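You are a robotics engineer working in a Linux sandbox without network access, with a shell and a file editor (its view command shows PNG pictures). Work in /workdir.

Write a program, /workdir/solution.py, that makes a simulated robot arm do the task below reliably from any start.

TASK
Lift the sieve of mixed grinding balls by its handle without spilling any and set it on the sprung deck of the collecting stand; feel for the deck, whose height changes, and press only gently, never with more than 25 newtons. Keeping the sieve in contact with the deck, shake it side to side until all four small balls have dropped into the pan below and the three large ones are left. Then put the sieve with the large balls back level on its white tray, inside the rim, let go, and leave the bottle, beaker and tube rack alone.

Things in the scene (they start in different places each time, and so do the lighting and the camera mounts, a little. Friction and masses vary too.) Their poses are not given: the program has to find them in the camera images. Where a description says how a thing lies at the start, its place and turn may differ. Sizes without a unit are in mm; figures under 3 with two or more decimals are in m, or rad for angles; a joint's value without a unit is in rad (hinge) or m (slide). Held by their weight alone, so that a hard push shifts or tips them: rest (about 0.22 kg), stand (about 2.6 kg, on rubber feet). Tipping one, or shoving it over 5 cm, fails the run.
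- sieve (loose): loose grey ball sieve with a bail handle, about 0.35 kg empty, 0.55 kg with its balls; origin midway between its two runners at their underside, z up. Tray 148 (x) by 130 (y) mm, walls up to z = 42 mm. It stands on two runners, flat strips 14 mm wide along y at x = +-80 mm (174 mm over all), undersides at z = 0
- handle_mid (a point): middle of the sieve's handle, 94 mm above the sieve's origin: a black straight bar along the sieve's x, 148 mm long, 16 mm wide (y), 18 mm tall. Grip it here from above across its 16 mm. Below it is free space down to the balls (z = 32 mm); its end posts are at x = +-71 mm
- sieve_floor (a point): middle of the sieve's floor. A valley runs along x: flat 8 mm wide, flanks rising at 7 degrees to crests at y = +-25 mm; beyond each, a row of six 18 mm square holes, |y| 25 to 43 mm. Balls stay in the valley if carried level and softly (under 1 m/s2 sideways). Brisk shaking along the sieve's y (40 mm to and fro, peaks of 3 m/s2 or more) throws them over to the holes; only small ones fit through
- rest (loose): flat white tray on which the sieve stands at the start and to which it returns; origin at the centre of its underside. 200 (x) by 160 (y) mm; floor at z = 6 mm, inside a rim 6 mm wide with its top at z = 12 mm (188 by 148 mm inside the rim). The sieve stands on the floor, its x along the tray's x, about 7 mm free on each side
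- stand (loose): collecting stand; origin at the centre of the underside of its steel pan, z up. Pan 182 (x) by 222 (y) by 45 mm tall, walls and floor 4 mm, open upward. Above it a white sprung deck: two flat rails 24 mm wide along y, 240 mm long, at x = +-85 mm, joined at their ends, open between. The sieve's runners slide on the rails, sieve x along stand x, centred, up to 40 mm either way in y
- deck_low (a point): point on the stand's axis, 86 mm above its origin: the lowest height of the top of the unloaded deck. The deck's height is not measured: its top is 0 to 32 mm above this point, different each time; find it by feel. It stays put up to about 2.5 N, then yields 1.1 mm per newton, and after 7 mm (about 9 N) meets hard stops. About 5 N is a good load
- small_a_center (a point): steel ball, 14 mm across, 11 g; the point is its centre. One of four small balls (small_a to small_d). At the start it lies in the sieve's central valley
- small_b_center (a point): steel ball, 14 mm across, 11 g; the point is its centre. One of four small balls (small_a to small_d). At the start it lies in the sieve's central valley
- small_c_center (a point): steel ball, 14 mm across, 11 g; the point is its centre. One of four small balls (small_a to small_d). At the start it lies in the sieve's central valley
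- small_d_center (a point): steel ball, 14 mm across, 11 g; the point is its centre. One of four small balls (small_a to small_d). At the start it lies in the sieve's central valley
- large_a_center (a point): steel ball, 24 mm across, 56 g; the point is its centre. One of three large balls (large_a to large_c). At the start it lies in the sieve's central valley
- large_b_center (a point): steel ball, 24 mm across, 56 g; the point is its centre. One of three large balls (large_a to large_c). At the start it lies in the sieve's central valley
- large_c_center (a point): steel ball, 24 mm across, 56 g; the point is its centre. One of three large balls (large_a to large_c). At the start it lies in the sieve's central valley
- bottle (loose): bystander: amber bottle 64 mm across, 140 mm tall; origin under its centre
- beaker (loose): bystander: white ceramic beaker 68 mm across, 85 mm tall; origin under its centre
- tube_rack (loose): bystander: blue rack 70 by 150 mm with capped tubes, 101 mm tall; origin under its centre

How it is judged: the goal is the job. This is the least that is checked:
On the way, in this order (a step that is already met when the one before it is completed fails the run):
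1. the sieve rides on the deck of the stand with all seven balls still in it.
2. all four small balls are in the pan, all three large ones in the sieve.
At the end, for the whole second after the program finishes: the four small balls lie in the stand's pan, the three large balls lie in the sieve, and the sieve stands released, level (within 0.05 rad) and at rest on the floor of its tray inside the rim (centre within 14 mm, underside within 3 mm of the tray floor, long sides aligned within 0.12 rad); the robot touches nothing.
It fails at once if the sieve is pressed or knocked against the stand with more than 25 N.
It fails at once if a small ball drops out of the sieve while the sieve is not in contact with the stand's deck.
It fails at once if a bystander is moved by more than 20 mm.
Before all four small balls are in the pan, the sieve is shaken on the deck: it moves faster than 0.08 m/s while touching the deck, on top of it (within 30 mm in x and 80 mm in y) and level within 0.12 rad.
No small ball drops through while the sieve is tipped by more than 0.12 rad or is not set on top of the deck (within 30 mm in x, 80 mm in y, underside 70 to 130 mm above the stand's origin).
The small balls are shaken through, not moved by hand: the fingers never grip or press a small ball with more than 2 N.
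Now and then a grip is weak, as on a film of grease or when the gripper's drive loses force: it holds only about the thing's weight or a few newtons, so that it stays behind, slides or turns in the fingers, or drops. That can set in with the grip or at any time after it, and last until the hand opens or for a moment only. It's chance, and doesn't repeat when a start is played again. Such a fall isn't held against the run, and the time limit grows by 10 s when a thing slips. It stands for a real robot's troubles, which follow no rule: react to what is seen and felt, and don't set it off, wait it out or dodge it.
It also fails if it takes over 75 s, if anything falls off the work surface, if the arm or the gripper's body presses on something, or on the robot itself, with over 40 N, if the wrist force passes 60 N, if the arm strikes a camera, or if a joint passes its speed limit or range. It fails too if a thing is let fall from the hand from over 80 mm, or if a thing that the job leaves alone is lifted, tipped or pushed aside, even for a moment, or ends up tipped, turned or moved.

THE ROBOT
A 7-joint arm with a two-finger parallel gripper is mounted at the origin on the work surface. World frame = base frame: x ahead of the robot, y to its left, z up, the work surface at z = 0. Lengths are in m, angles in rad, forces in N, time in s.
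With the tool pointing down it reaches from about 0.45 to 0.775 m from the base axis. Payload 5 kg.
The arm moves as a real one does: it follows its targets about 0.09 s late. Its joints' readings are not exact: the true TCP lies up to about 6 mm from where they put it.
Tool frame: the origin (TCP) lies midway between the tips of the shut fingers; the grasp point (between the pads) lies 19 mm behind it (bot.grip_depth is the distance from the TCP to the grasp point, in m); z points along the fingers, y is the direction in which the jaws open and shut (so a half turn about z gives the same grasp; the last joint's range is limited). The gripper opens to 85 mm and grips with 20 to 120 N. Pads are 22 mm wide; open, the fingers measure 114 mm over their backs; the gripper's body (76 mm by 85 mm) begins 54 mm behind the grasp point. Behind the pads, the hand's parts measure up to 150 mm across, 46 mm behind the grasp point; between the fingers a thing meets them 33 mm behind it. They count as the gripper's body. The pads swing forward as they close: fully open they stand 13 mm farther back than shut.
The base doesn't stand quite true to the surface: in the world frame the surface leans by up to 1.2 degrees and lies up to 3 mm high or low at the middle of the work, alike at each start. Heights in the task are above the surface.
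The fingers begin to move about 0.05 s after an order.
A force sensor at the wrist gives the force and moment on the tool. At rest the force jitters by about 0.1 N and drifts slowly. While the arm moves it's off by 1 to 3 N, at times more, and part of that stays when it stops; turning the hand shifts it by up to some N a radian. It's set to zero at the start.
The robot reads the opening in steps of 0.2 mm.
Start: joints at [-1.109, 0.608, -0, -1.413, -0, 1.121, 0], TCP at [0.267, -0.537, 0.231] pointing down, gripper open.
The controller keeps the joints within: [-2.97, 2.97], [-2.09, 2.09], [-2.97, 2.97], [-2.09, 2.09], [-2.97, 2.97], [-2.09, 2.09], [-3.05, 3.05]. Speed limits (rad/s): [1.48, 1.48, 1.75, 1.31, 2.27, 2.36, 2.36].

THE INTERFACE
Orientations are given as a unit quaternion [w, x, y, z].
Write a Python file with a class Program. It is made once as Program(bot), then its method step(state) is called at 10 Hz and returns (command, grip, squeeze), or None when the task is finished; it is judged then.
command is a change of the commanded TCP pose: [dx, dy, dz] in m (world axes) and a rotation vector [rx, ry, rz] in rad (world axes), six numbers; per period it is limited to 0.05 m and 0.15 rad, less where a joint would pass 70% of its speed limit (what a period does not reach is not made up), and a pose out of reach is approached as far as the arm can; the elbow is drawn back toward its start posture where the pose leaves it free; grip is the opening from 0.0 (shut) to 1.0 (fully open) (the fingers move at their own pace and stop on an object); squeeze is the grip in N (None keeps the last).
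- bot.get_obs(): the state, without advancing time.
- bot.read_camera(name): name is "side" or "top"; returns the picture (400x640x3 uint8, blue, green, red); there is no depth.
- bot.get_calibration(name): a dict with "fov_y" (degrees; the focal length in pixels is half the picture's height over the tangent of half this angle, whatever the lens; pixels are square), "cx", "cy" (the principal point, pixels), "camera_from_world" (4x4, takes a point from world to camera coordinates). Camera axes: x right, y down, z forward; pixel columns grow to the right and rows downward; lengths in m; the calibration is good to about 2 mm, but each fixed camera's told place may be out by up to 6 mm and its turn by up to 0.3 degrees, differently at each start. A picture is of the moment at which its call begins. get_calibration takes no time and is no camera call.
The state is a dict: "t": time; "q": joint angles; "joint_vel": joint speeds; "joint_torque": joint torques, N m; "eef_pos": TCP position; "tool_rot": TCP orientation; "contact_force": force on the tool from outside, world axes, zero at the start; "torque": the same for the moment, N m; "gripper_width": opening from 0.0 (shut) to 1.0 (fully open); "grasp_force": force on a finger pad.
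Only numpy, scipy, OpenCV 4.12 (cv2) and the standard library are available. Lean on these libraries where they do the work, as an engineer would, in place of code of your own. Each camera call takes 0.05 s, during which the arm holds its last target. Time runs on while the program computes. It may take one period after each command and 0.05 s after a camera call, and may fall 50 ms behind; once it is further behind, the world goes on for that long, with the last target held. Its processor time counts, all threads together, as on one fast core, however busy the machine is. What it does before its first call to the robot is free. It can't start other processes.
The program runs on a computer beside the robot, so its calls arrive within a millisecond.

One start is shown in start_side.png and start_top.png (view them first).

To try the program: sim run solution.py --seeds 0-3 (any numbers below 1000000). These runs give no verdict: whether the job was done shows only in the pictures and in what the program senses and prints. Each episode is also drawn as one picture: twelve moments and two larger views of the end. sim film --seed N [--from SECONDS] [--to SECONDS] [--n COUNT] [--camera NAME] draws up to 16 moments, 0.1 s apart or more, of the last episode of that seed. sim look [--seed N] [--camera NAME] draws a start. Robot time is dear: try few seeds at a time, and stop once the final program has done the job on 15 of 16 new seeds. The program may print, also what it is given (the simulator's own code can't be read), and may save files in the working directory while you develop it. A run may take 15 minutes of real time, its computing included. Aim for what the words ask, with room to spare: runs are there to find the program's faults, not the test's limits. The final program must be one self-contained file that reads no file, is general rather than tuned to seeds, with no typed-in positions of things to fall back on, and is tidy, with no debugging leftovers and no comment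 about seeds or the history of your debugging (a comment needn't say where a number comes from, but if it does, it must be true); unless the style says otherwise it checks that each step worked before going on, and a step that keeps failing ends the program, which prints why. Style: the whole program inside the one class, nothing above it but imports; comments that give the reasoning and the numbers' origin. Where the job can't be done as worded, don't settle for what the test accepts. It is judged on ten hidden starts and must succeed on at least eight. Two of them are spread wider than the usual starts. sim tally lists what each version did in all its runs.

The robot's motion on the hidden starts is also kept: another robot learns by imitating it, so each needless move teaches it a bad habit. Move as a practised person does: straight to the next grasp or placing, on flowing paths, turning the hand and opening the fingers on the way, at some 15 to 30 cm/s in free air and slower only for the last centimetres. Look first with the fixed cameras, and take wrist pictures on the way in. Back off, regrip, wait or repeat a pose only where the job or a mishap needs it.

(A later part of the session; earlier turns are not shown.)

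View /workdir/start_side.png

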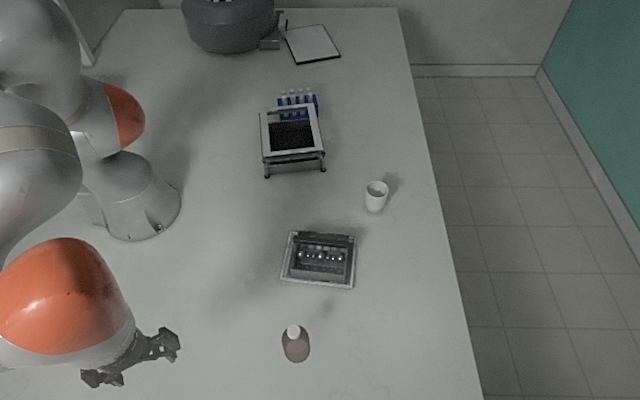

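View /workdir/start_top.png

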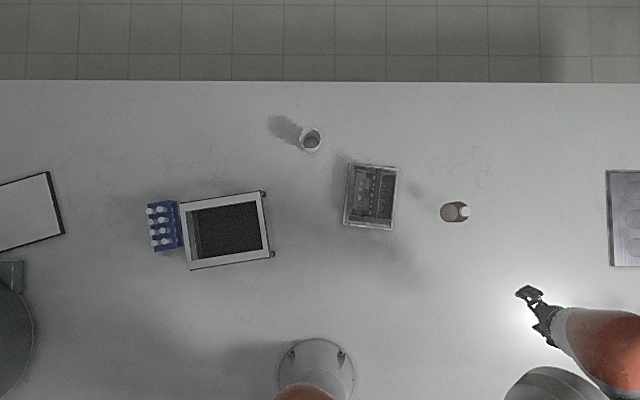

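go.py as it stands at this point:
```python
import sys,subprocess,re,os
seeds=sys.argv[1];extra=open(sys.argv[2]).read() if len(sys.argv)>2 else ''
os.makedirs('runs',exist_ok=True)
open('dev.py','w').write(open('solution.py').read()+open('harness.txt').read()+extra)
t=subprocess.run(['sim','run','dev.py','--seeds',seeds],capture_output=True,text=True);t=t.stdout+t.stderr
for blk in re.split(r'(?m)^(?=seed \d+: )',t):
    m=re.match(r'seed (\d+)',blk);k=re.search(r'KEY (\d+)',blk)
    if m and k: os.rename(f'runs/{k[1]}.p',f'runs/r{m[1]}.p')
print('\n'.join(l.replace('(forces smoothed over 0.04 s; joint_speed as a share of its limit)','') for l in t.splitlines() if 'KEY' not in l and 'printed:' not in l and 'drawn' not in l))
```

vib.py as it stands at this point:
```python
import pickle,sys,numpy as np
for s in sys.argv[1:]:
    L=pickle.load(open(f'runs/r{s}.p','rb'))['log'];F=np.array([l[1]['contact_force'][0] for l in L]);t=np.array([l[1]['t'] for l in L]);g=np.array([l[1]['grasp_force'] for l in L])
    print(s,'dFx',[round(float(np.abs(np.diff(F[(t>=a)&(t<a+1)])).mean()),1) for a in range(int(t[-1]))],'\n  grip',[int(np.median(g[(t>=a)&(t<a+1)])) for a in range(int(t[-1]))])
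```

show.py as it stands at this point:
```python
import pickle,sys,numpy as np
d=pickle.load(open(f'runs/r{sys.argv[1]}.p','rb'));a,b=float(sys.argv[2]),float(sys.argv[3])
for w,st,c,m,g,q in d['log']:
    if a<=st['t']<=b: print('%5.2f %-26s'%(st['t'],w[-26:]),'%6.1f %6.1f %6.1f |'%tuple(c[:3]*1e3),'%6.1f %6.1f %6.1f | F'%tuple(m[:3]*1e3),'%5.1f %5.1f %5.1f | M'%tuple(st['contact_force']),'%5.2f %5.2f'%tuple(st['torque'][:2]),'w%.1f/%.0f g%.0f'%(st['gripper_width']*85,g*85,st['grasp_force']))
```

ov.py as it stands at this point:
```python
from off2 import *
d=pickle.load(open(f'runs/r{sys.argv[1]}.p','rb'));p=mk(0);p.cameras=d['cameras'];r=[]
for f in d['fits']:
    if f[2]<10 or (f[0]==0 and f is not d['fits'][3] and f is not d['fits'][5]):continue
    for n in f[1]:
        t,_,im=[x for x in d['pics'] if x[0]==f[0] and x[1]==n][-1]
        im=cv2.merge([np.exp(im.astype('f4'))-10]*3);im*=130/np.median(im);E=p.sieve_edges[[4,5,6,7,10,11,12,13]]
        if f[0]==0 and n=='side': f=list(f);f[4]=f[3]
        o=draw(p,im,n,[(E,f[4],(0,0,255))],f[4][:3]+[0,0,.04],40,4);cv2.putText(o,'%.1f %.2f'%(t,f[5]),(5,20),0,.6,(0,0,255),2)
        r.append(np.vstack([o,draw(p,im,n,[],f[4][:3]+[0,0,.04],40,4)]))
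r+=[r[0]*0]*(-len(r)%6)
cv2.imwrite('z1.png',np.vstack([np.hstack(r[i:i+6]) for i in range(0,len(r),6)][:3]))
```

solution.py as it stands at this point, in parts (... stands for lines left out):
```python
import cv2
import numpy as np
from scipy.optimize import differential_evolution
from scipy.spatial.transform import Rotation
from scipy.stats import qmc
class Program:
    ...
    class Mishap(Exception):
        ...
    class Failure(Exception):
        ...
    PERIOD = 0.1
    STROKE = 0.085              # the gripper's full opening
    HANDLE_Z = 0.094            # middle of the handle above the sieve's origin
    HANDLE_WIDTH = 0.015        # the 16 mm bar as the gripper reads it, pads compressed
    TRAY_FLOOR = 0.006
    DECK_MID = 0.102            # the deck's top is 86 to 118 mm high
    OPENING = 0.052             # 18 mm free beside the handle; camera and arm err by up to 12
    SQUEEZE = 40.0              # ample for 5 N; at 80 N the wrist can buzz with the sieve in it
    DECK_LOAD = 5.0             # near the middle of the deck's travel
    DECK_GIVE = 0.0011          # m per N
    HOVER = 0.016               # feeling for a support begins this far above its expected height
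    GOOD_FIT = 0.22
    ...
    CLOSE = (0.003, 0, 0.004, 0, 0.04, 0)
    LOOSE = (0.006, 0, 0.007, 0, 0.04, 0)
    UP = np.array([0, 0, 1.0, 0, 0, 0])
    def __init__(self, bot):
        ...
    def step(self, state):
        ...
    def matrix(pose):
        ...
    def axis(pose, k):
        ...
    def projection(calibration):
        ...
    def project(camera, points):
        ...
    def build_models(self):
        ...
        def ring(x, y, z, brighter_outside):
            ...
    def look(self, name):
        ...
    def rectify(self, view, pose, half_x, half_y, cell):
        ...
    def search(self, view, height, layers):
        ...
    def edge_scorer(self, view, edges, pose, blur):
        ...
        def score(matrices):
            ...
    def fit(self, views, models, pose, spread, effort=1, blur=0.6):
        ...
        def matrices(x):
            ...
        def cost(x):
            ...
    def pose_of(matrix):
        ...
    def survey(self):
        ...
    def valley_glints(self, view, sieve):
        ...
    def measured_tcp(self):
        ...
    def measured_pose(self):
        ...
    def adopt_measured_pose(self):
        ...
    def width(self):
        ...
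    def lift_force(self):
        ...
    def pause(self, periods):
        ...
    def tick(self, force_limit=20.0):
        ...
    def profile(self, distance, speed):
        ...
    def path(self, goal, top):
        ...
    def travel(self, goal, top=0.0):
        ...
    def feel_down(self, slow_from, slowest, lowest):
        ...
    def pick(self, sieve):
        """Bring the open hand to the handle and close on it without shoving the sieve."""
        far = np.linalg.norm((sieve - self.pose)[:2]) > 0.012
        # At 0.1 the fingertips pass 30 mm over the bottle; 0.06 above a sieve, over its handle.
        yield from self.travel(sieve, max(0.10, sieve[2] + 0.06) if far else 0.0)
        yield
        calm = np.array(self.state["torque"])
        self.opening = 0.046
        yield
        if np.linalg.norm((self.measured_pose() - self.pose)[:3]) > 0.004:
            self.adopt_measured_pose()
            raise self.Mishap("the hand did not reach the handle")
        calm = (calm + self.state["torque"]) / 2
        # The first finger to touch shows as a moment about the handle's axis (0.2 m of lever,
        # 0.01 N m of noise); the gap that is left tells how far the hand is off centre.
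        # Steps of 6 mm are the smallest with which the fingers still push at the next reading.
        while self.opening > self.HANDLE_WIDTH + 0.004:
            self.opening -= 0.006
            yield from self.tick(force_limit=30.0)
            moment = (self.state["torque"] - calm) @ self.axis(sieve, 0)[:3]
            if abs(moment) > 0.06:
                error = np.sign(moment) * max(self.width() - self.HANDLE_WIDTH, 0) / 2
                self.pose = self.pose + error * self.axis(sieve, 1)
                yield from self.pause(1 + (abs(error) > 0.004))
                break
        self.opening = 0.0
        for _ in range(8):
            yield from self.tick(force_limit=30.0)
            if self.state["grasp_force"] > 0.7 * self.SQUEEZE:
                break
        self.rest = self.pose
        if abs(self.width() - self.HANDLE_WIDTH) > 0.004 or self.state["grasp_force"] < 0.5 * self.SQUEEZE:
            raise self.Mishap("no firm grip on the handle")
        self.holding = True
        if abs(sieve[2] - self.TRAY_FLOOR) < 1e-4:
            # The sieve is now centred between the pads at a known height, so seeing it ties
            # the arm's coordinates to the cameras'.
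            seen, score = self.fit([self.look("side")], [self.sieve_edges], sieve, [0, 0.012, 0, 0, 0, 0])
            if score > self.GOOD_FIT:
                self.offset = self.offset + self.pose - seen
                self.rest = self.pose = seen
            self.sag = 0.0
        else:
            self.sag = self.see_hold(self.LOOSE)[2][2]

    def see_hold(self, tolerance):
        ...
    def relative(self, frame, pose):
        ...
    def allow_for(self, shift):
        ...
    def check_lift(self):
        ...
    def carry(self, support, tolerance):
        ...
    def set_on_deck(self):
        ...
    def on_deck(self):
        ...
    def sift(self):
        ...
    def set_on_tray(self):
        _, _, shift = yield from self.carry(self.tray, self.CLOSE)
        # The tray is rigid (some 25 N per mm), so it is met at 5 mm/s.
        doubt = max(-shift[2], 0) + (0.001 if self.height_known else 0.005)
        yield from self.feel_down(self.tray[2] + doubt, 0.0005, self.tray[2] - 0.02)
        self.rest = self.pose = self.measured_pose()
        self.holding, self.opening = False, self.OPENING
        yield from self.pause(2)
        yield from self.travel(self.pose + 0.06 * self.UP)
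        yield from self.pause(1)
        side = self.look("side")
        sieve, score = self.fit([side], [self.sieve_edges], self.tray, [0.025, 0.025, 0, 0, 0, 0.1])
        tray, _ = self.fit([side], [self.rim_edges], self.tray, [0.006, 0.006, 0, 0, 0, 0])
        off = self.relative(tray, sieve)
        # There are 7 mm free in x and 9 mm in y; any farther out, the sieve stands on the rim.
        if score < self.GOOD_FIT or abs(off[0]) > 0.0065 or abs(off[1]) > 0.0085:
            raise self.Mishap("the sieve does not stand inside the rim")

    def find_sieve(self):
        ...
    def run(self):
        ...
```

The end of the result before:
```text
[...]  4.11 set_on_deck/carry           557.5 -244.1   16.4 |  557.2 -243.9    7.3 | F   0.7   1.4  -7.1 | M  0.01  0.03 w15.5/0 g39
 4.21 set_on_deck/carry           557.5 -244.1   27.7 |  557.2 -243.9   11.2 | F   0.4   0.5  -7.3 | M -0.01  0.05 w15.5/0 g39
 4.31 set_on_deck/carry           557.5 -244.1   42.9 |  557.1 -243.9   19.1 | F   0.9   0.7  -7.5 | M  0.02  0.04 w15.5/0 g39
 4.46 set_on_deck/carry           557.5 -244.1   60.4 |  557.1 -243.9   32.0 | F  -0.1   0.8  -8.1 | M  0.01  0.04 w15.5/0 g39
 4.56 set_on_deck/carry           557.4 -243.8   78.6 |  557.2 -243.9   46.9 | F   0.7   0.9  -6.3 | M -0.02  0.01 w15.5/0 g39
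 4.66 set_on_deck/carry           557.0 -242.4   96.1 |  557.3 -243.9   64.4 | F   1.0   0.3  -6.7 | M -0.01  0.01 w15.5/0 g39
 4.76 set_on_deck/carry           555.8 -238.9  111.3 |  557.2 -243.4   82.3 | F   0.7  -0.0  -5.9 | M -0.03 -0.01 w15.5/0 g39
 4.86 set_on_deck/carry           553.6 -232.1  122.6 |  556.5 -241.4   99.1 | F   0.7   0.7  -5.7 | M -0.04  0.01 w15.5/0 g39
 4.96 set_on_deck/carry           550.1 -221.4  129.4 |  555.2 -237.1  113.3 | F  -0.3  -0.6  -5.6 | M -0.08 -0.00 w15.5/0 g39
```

```bash
cd /workdir; cp z1.png z3.png; sed -i 's/E=p.sieve_edges\[\[4,5,6,7,10,11,12,13\]\]/E=p.sieve_edges[[4,5,6,7,9,10,11,13,16,18,21]]/' ov.py; python3 ov.py 1;python3 -c "
import cv2,numpy as np
cv2.imwrite('z1.png',np.vstack([cv2.imread('z1.png'),cv2.imread('z3.png')]))"
```

View /workdir/z1.png

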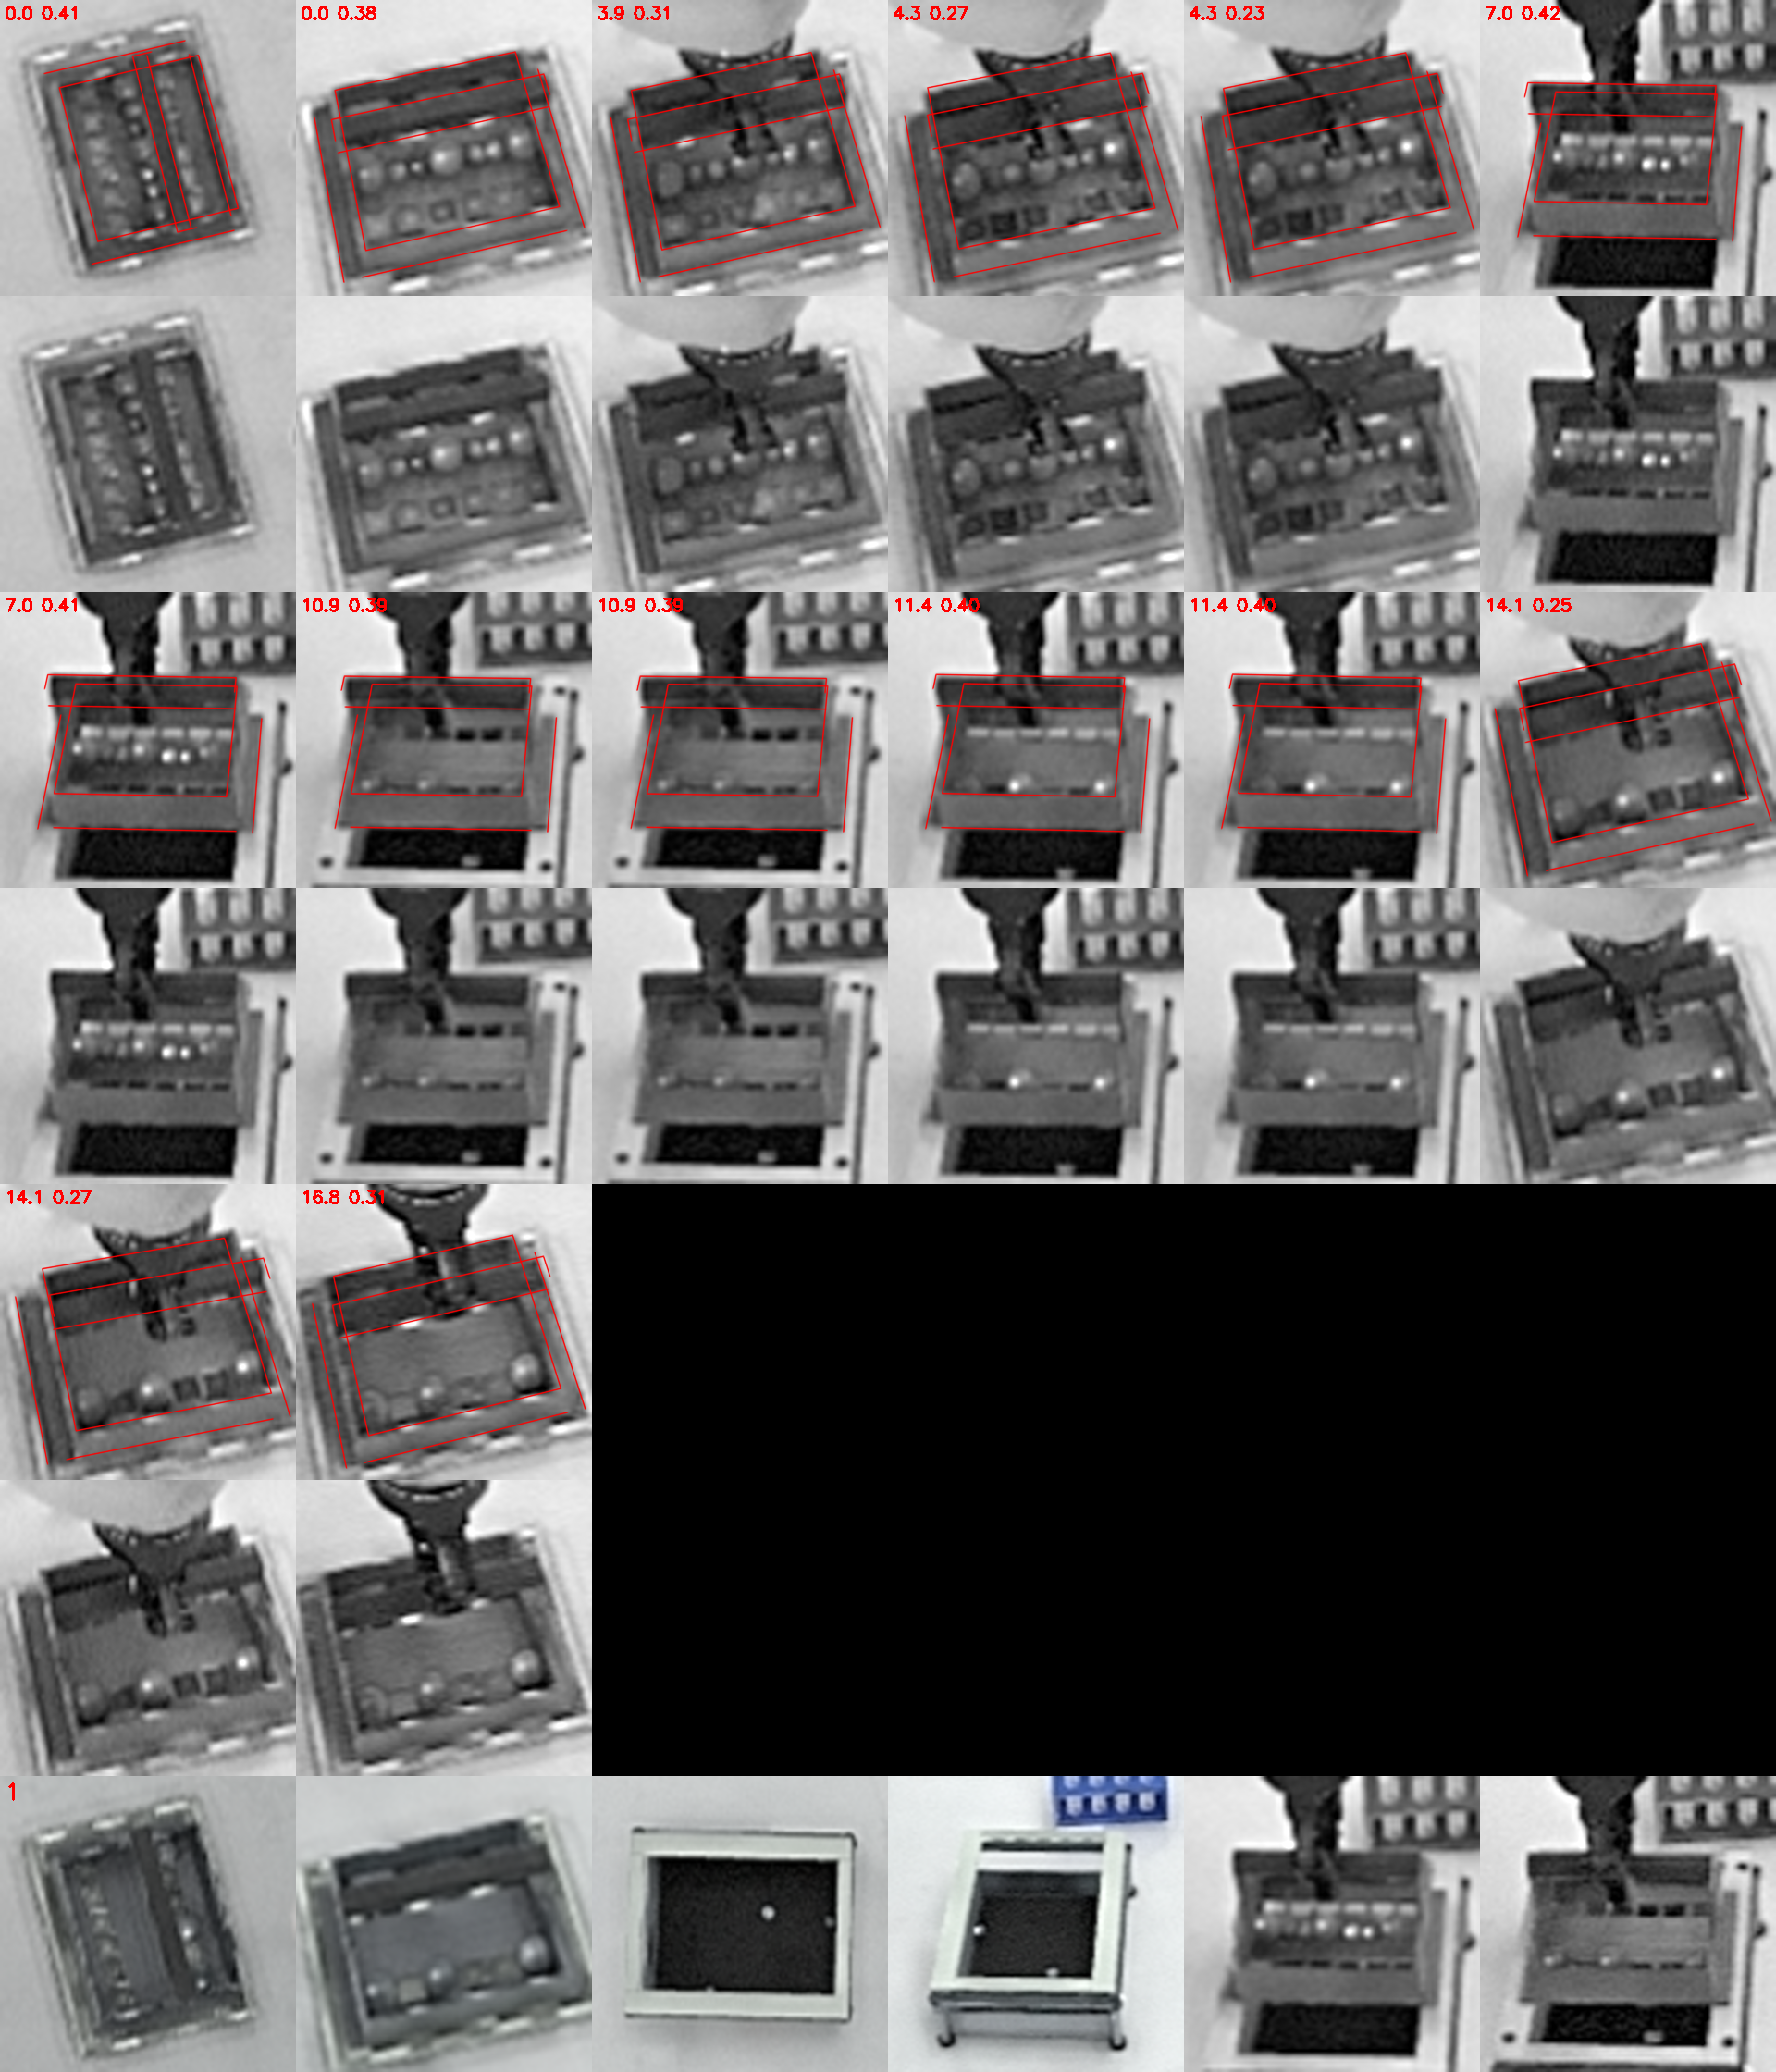

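```bash
cd /workdir; cat > ed.py <<'E'
s=open('/workdir/solution.py').read()
def sub(a,b,new):
    global s
    i=s.index(a);j=s.index(b,i) if b else len(s);s=s[:i]+new+s[j:]
def rep(a,b):
    global s
    assert a in s,a;s=s.replace(a,b)
def save(): open('/workdir/solution.py','w').write(s)
E
python3 - <<'E'
from ed import *
sub("        # Steps of 6 mm","        self.opening = 0.0\n",'''        # With steps of 8 mm the fingers are still pushing when the next reading is taken.
        while self.opening > self.HANDLE_WIDTH + 0.002:
            self.opening -= 0.008
            yield from self.tick(force_limit=30.0)
            moment = (self.state["torque"] - calm) @ self.axis(sieve, 0)[:3]
            gap = self.width() - self.HANDLE_WIDTH
            if abs(moment) > 0.05 and gap > 0.003:
                self.pose = self.pose + np.sign(moment) * gap / 2 * self.axis(sieve, 1)
                self.opening = self.width()
                yield from self.pause(2)
''')
rep("""        yield from self.pause(1)
        side = self.look("side")
""","""        if self.height_known and abs(self.rest[2] - self.TRAY_FLOOR) < 0.003:
            return      # it touched down at the floor's height; the rim is 6 mm higher
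        yield
        side = self.look("side")
""")
save()
E
python3 go.py 3-8; python3 summ.py 3 4 5 6 7 8; python3 vib.py 3 4 5 6 7 8
```

View /workdir/z1.png

```text
seed 3: ran (21.61 s, 0.11 s of it while the program computed)
  peaks : {'wrist_N': 9.86, 'joint_speed': 0.35}
    done 16.9
seed 4: ran (23.9 s)
  peaks : {'wrist_N': 11.95, 'joint_speed': 0.41}
    done 19.3
seed 5: ran (22.35 s, 0.05 s of it while the program computed)
  peaks : {'wrist_N': 8.88, 'joint_speed': 0.5}
    done 17.8
seed 6: ran (23.2 s)
  peaks : {'wrist_N': 10.73, 'joint_speed': 0.43}
    done 18.4
seed 7: ran (21.5 s)
  peaks : {'wrist_N': 9.21, 'joint_speed': 0.32}
    done 16.8
seed 8: ran (35.7 s)
  peaks : {'wrist_N': 13.81, 'joint_speed': 0.38}
    Five rounds of shaking have not cleared the valley; putting the sieve back.
    done 31.0
6 run
== seed 3 T 16.9 off [1.4 1.1] start fits [73.1 22.9 14.7 39.5 18.2 44.3 66.5]
   seat-deck 6.6 load 4.4..5.9 mean 5.0 tray touch 2.6 glints [[57, 54, 52, 50, 42, 15], [8, 4, 3, 3, 2, 2]]
    t4 0.42 [-0.   0.9  0.   0. ] | t4 0.40 [-0.4 -0.  -2.6  7.8] | t4 0.40 [-0.7 -0.  11.2  6.3] | t7 0.49 [  1.5  -0.3  -3.9 -13.1] | t7 0.49 [ 1.3 -0.2 10.4 -2.2] | t11 0.48 [  1.2  -0.2  -3.2 -22.5] | t11 0.48 [  1.3  -0.2  10.7 -18.9] | t11 0.48 [  1.2  -0.2  -3.5 -11.1] | t11 0.47 [ 1.2 -0.2 10.6 -9.8] | t14 0.37 [ 2.   0.1 -3.3  4.6] | t14 0.37 [ 1.8  0.1 11.   5.9]
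== seed 4 T 19.3 off [-2.2 -3.2] start fits [67.1 29.2 14.3 38.3 29.2 36.  51.8]
   seat-deck -0.8 load 4.1..6.4 mean 5.3 tray touch 0.5 glints [[52, 50, 47, 46, 37, 9], [9, 8, 6, 6, 5, 4]]
    t5 0.33 [0.5 2.4 0.  0. ] | t6 0.32 [-0.2  0.1  0.4 -7.1] | t6 0.32 [-0.3  0.1 14.5 -7.5] | t9 0.36 [  4.   -0.7   0.1 -33.8] | t9 0.36 [  3.7  -0.6  13.7 -27.7] | t13 0.39 [ 4.  -0.7 -2.8  0. ] | t13 0.39 [ 3.9 -0.6 11.2  3. ] | t13 0.37 [  4.2  -0.7   0.  -14.3] | t13 0.37 [  4.2  -0.7  13.7 -17.8] | t17 0.31 [-1.   0.2 -0.2  3.7] | t17 0.31 [-0.9  0.2 13.6  0.3]
== seed 5 T 17.8 off [ 0.4 -1.2] start fits [78.5 37.6 15.6 46.7 36.  50.5 68.5]
   seat-deck -4.0 load 4.0..5.9 mean 4.9 tray touch 0.8 glints [[71, 66, 53, 49, 8, 5], [10, 9, 9, 8, 5, 4]]
    t4 0.50 [0.3 2.6 0.  0. ] | t4 0.43 [ 1.1 -0.1  0.5 -9. ] | t4 0.43 [ 0.8 -0.1 14.4 -4.7] | t7 0.45 [-1.8  0.4  4.3  7.2] | t7 0.45 [-1.8  0.4 17.9 12.6] | t12 0.48 [-2.2  0.5  4.2 20.7] | t12 0.48 [-2.3  0.6 18.  21.3] | t12 0.43 [-1.1  0.3  3.8  8.4] | t12 0.43 [-1.6  0.4 18.  15.9] | t15 0.42 [-1.5  0.2  0.8 32.8] | t15 0.42 [-1.5  0.2 14.4 37.5]
== seed 6 T 18.4 off [ 3.2 -0.3] start fits [68.2 29.5 11.5 39.  31.9 47.3 64.5]
   seat-deck -2.1 load 3.4..5.5 mean 4.9 tray touch 0.3 glints [[53, 50, 46, 45, 36, 10], [6, 5, 3, 3, 2, 2]]
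    t5 0.46 [0.2 2.8 0.  0. ] | t6 0.46 [ 0.  -0.   0.5 17.7] | t6 0.46 [ 0.4 -0.  14.1 13.5] | t8 0.56 [ 1.6 -0.1  0.9 -2.3] | t8 0.55 [ 1.5 -0.1 15.2  0.1] | t12 0.47 [  0.5  -0.    2.  -21. ] | t12 0.47 [  0.3  -0.   15.9 -23.8] | t13 0.53 [ 1.7 -0.1  1.2 -5.2] | t13 0.53 [ 1.7 -0.1 15.1 -4.7] | t16 0.40 [ 0.3 -0.   0.   9.7] | t16 0.39 [ 0.6 -0.  13.9 10.2]
== seed 7 T 16.8 off [-1.4 -0.1] start fits [73.4 32.4 18.5 38.7 28.4 41.5 67.4]
   seat-deck -0.7 load 3.8..5.9 mean 5.3 tray touch 0.6 glints [[48, 45, 39, 37, 27, 6], [7, 4, 4, 4, 3, 3]]
    t4 0.37 [0.4 2.9 0.  0. ] | t4 0.38 [-1.6  0.2 -2.5 36.9] | t4 0.38 [-1.2  0.2 11.9 26.6] | t7 0.51 [-1.3 -0.2  2.4  8.9] | t7 0.51 [-1.6 -0.3 16.4  4. ] | t11 0.48 [-1.6 -0.3  2.7  4.8] | t11 0.48 [-1.6 -0.3 16.3  5. ] | t11 0.48 [-1.7 -0.3  2.6  1.4] | t11 0.48 [-1.7 -0.3 16.4  2.2] | t14 0.37 [-1.7  0.2 -2.1 37.6] | t14 0.37 [-1.7  0.2 12.1 32.4]
== seed 8 T 31.0 off [-1.2 -0.5] start fits [68.5 35.1 15.4 40.1 32.4 37.9 60.9]
   seat-deck -4.5 load 4.4..6.9 mean 5.4 tray touch 0.3 glints [[46, 44, 43, 41, 37, 22], [14, 8, 7, 7, 6, 6], [14, 7, 7, 6, 6, 4], [13, 7, 6, 6, 6, 5], [14, 7, 7, 6, 6, 3], [14, 7, 7, 7, 5, 5]]
    t5 0.38 [ 0.4 -3.   0.   0. ] | t6 0.36 [ 0.6  0.1  0.6 -3.2] | t6 0.36 [ 0.4  0.1 14.6 -1.3] | t9 0.33 [ 2.2 -0.1  6.9 -6.8] | t9 0.32 [ 1.7 -0.1 15.4 13.7] | t13 0.35 [ 1.9 -0.1  4.5  2.4] | t13 0.35 [ 1.9 -0.1 17.9 -3.8] | t16 0.35 [ 1.8 -0.1  4.   2. ] | t16 0.35 [ 1.9 -0.1 17.9 -1.3] | t19 0.35 [ 1.8 -0.1  4.5  6.2] | t19 0.35 [ 1.9 -0.1 17.9  1.5] | t22 0.35 [ 1.9 -0.1  4.3  7. ] | t22 0.35 [ 1.9 -0.1 18.   6.1] | t24 0.34 [ 1.9 -0.1  4.2  1.8] | t24 0.34 [ 1.8 -0.1 18.   4.5] | t25 0.34 [ 2.1 -0.1  2.2 12.2] | t25 0.34 [ 2.  -0.1 16.7 11.4] | t28 0.31 [ 0.5  0.1  0.9 -0.9] | t28 0.31 [ 0.9  0.1 14.9 -6.3]
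3 dFx [0.3, 0.7, 0.6, 0.4, 0.3, 0.7, 0.9, 0.3, 1.1, 1.1, 0.4, 0.3, 0.7, 0.6, 0.3, 0.9] 
  grip [0, 0, 0, 0, 40, 40, 40, 40, 41, 45, 46, 45, 45, 45, 45, 45]
4 dFx [0.5, 0.5, 0.7, 0.6, 0.4, 0.6, 0.7, 0.7, 0.5, 0.3, 1.3, 1.3, 1.1, 0.3, 0.5, 0.3, 0.4, 0.1, 0.7] 
  grip [0, 0, 0, 0, 0, 39, 39, 39, 39, 39, 39, 43, 45, 44, 44, 44, 44, 44, 0]
5 dFx [0.4, 0.9, 0.4, 0.1, 0.7, 0.9, 0.6, 0.4, 0.3, 0.9, 1.1, 0.5, 0.5, 0.4, 0.5, 0.4, 0.2] 
  grip [0, 0, 0, 0, 39, 39, 39, 39, 39, 40, 44, 44, 43, 43, 43, 43, 43]
6 dFx [0.5, 0.6, 0.4, 0.6, 0.4, 0.3, 0.5, 0.5, 0.3, 0.4, 0.5, 0.5, 0.3, 0.4, 0.4, 0.4, 0.3, 1.0] 
  grip [0, 0, 0, 0, 0, 38, 39, 39, 39, 39, 41, 44, 44, 44, 44, 44, 44, 0]
7 dFx [0.3, 0.7, 0.7, 0.2, 0.5, 0.5, 0.6, 0.7, 1.1, 1.0, 0.3, 0.7, 0.4, 0.4, 0.3, 0.2] 
  grip [0, 0, 0, 0, 39, 39, 39, 39, 40, 45, 45, 44, 44, 44, 44, 44]
8 dFx [0.3, 0.7, 0.6, 0.4, 0.3, 0.3, 0.4, 0.9, 0.5, 0.4, 0.5, 0.8, 0.9, 0.7, 0.9, 0.4, 0.7, 0.6, 0.5, 0.6, 1.1, 0.3, 0.8, 0.7, 0.3, 0.3, 0.6, 0.7, 0.2, 0.6] 
  grip [0, 0, 0, 0, 0, 38, 39, 39, 39, 39, 39, 43, 45, 45, 45, 45, 45, 45, 45, 45, 45, 45, 45, 45, 45, 44, 44, 44, 44, 44]
```

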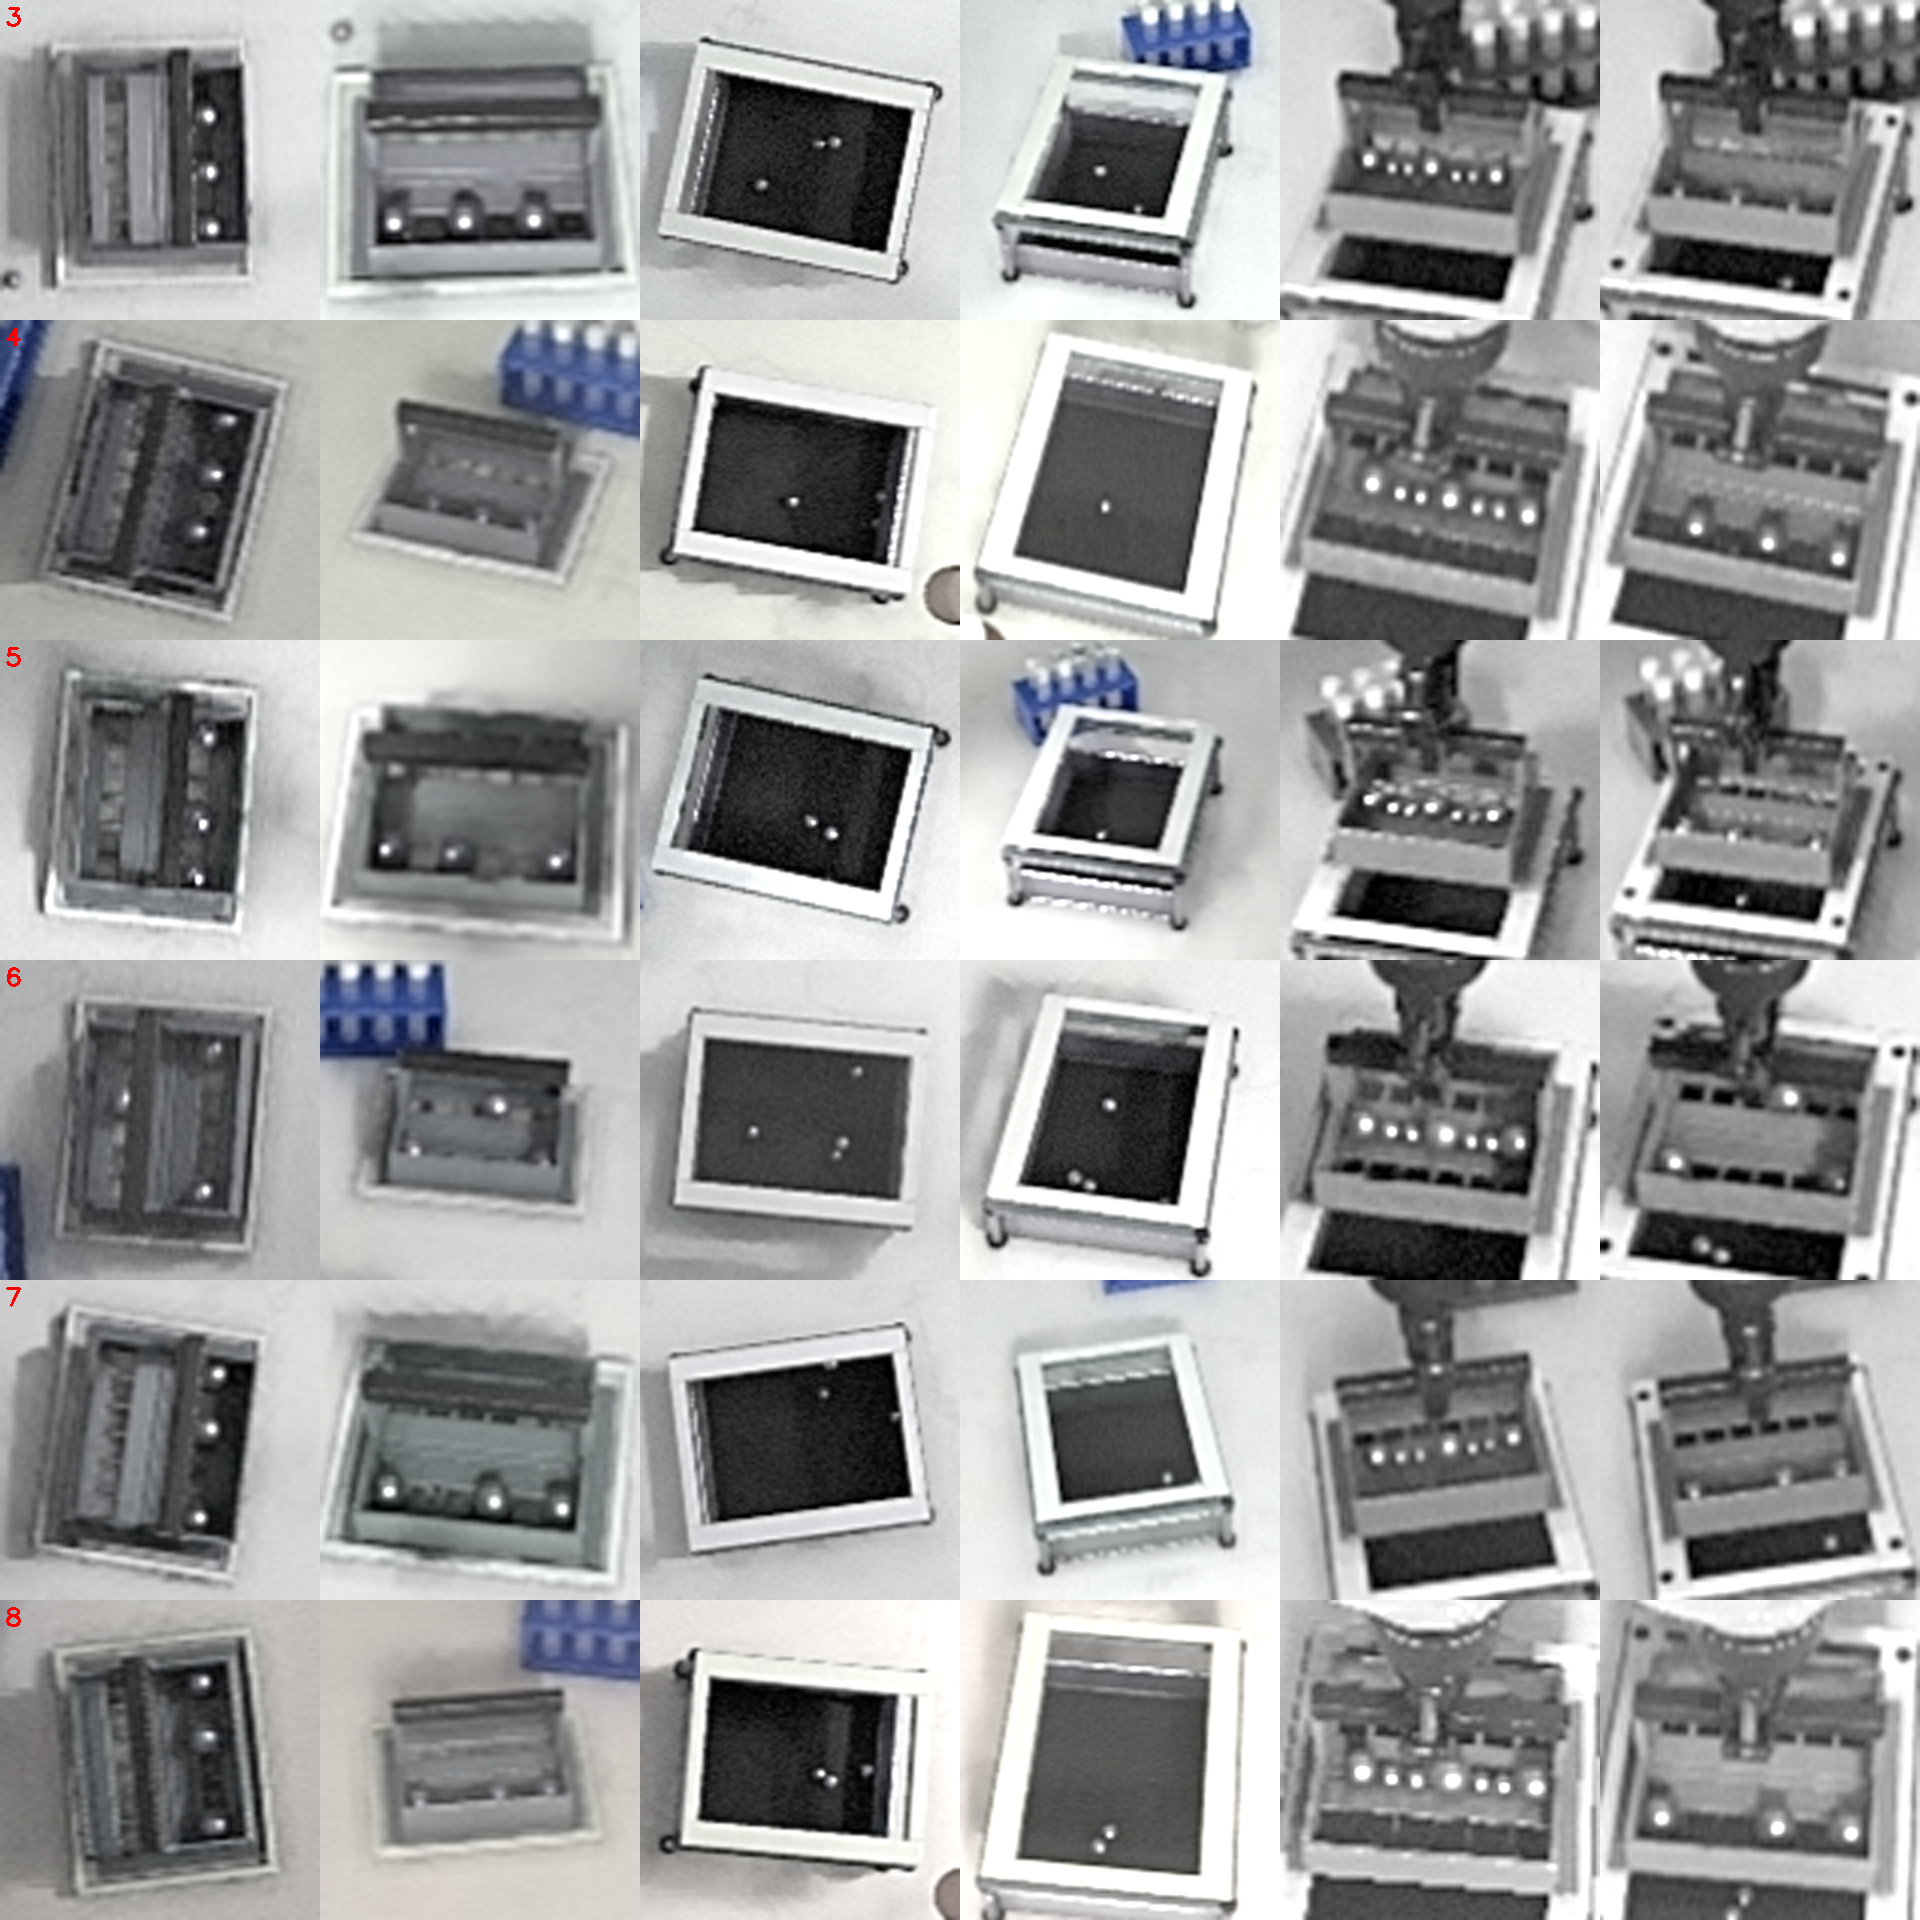

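```bash
cd /workdir; sim film --seed 3 --from 8.6 --to 14.6 --n 16 --camera top; python3 show.py 3 3.2 4.6;python3 show.py 3 7.2 9.5
```

View /workdir/pics/part_5_3.png

```text
picture: /workdir/pics/part_5_3.png
 3.21 pick                        563.4 -241.0    6.0 |  563.3 -240.9    6.8 | F  -0.3  -0.3  -0.9 | M -0.02  0.00 w52.0/52 g0
 3.31 pick                        563.4 -241.0    6.0 |  563.3 -241.0    6.1 | F  -0.4  -0.2  -0.3 | M  0.00  0.01 w52.0/46 g0
 3.41 pick                        563.4 -241.0    6.0 |  563.4 -241.0    6.0 | F  -0.3  -0.5  -0.4 | M -0.00  0.01 w46.7/38 g0
 3.51 pick                        563.4 -241.0    6.0 |  563.4 -241.0    6.0 | F  -0.4  -0.2  -0.5 | M -0.02  0.02 w40.2/30 g0
 3.61 pick                        563.4 -241.0    6.0 |  563.4 -241.0    6.0 | F  -0.6  -0.5  -0.6 | M -0.01  0.03 w32.0/22 g0
 3.71 pick                        563.4 -241.0    6.0 |  563.4 -241.0    6.0 | F  -0.5  -0.2  -0.4 | M -0.01  0.02 w24.1/14 g0
 3.81 pick                        563.4 -241.0    6.0 |  563.4 -241.0    6.0 | F   1.2  -4.8   1.7 | M -0.52 -0.12 w16.1/0 g1
 3.91 set_on_deck/carry           563.3 -240.1    6.7 |  563.4 -240.2    6.1 | F  -0.5  -0.3   1.7 | M -0.17 -0.02 w15.5/0 g39
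 4.06 set_on_deck/carry           563.3 -240.1    9.7 |  563.3 -240.1    6.2 | F  -0.3  -0.7  -4.4 | M -0.16 -0.02 w15.5/0 g39
 4.16 set_on_deck/carry           563.3 -240.1   16.8 |  563.1 -240.0    7.4 | F  -0.2  -0.3  -4.0 | M -0.07  0.01 w15.5/0 g38
 4.26 set_on_deck/carry           563.3 -240.1   28.5 |  563.0 -240.0   11.5 | F  -0.1  -0.1  -6.2 | M -0.01  0.03 w15.5/0 g40
 4.36 set_on_deck/carry           563.3 -240.1   44.2 |  563.0 -240.0   19.6 | F  -0.1  -1.1  -6.3 | M -0.01  0.01 w15.5/0 g40
 4.51 set_on_deck/carry           563.3 -240.1   62.3 |  563.0 -240.0   32.9 | F  -0.6   0.2  -7.9 | M  0.01  0.04 w15.5/0 g40
 7.21 set_on_deck/feel_down       455.4  189.9  119.1 |  455.3  189.5  121.3 | F  -0.1   0.3  -5.6 | M  0.01  0.01 w15.5/0 g40
 7.36 set_on_deck/feel_down       455.4  189.9  117.3 |  455.3  189.9  120.5 | F  -0.3  -0.2  -5.4 | M -0.05 -0.02 w15.5/0 g41
 7.46 set_on_deck/feel_down       455.4  189.9  115.5 |  455.3  189.8  118.6 | F  -0.7  -0.2  -5.6 | M -0.02  0.01 w15.5/0 g40
 7.56 set_on_deck/feel_down       455.4  189.9  113.7 |  455.3  189.8  116.7 | F   0.0  -0.4  -5.5 | M -0.01 -0.00 w15.5/0 g40
 7.66 set_on_deck/feel_down       455.4  189.9  111.9 |  455.3  189.8  114.9 | F  -0.2  -0.3  -5.3 | M -0.03 -0.01 w15.5/0 g40
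 7.76 set_on_deck                 455.4  189.9  111.9 |  455.3  189.9  113.2 | F  -1.0   0.6  -1.7 | M -0.02  0.12 w15.5/0 g41
 7.86 sift                        456.8  198.0  111.9 |  455.3  189.9  112.0 | F  -0.9   0.9  -1.1 | M -0.01  0.12 w15.5/0 g41
 7.96 sift                        457.2  200.0  111.9 |  455.8  192.3  111.9 | F  -0.8  -3.1  -0.5 | M -0.55  0.05 w15.5/0 g41
 8.06 sift                        452.8  174.9  111.9 |  456.8  197.9  111.9 | F  -0.2  -1.0  -0.6 | M -0.43  0.03 w15.5/0 g41
 8.16 sift                        451.2  165.5  111.9 |  455.9  192.1  111.9 | F   0.6   5.9  -1.1 | M  0.55 -0.11 w15.5/0 g41
 8.26 sift                        455.4  189.9  111.9 |  452.8  173.9  111.9 | F  -1.4  -0.1  -0.5 | M -0.02 -0.02 w15.5/0 g41
 8.36 sift                        459.6  214.3  111.9 |  452.8  173.6  112.0 | F  -0.8  -7.5  -0.9 | M -0.88  0.11 w15.5/0 g41
 8.46 sift                        458.0  205.0  111.9 |  456.7  195.3  112.0 | F  -0.4  -2.1  -0.2 | M -0.53  0.07 w15.5/0 g41
 8.56 sift                        452.8  174.9  111.9 |  458.7  209.5  111.9 | F   1.2   4.5  -1.0 | M  0.07 -0.18 w15.5/0 g41
 8.66 sift                        451.2  165.5  111.9 |  456.7  196.5  111.9 | F   0.6   6.7  -0.2 | M  0.73 -0.11 w15.3/0 g42
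 8.76 sift                        455.4  189.9  111.9 |  452.9  174.3  111.9 | F  -0.5  -2.2  -0.5 | M -0.20  0.04 w15.3/0 g42
 8.86 sift                        459.6  214.3  111.9 |  452.9  173.6  112.0 | F  -1.4  -8.0  -1.0 | M -0.89  0.15 w15.3/0 g43
 8.96 sift                        458.0  205.0  111.9 |  456.7  195.3  112.0 | F   0.5  -2.3  -0.7 | M -0.43  0.08 w15.3/0 g44
 9.06 sift                        452.8  174.9  111.9 |  458.8  209.5  112.0 | F   0.6   4.8  -1.0 | M  0.21 -0.16 w15.3/0 g45
 9.16 sift                        451.2  165.5  111.9 |  456.7  196.5  111.9 | F   1.2   5.5  -0.1 | M  0.57 -0.09 w15.3/0 g45
 9.26 sift                        455.4  189.9  111.9 |  452.9  174.3  111.9 | F  -0.9  -1.8  -0.3 | M -0.10  0.01 w15.3/0 g45
 9.36 sift                        459.6  214.3  111.9 |  452.9  173.6  112.0 | F  -1.8  -7.8   0.1 | M -0.92  0.14 w15.3/0 g45
 9.46 sift                        458.0  205.0  111.9 |  456.7  195.3  112.0 | F  -0.6  -2.4  -0.2 | M -0.47  0.08 w15.3/0 g45
```

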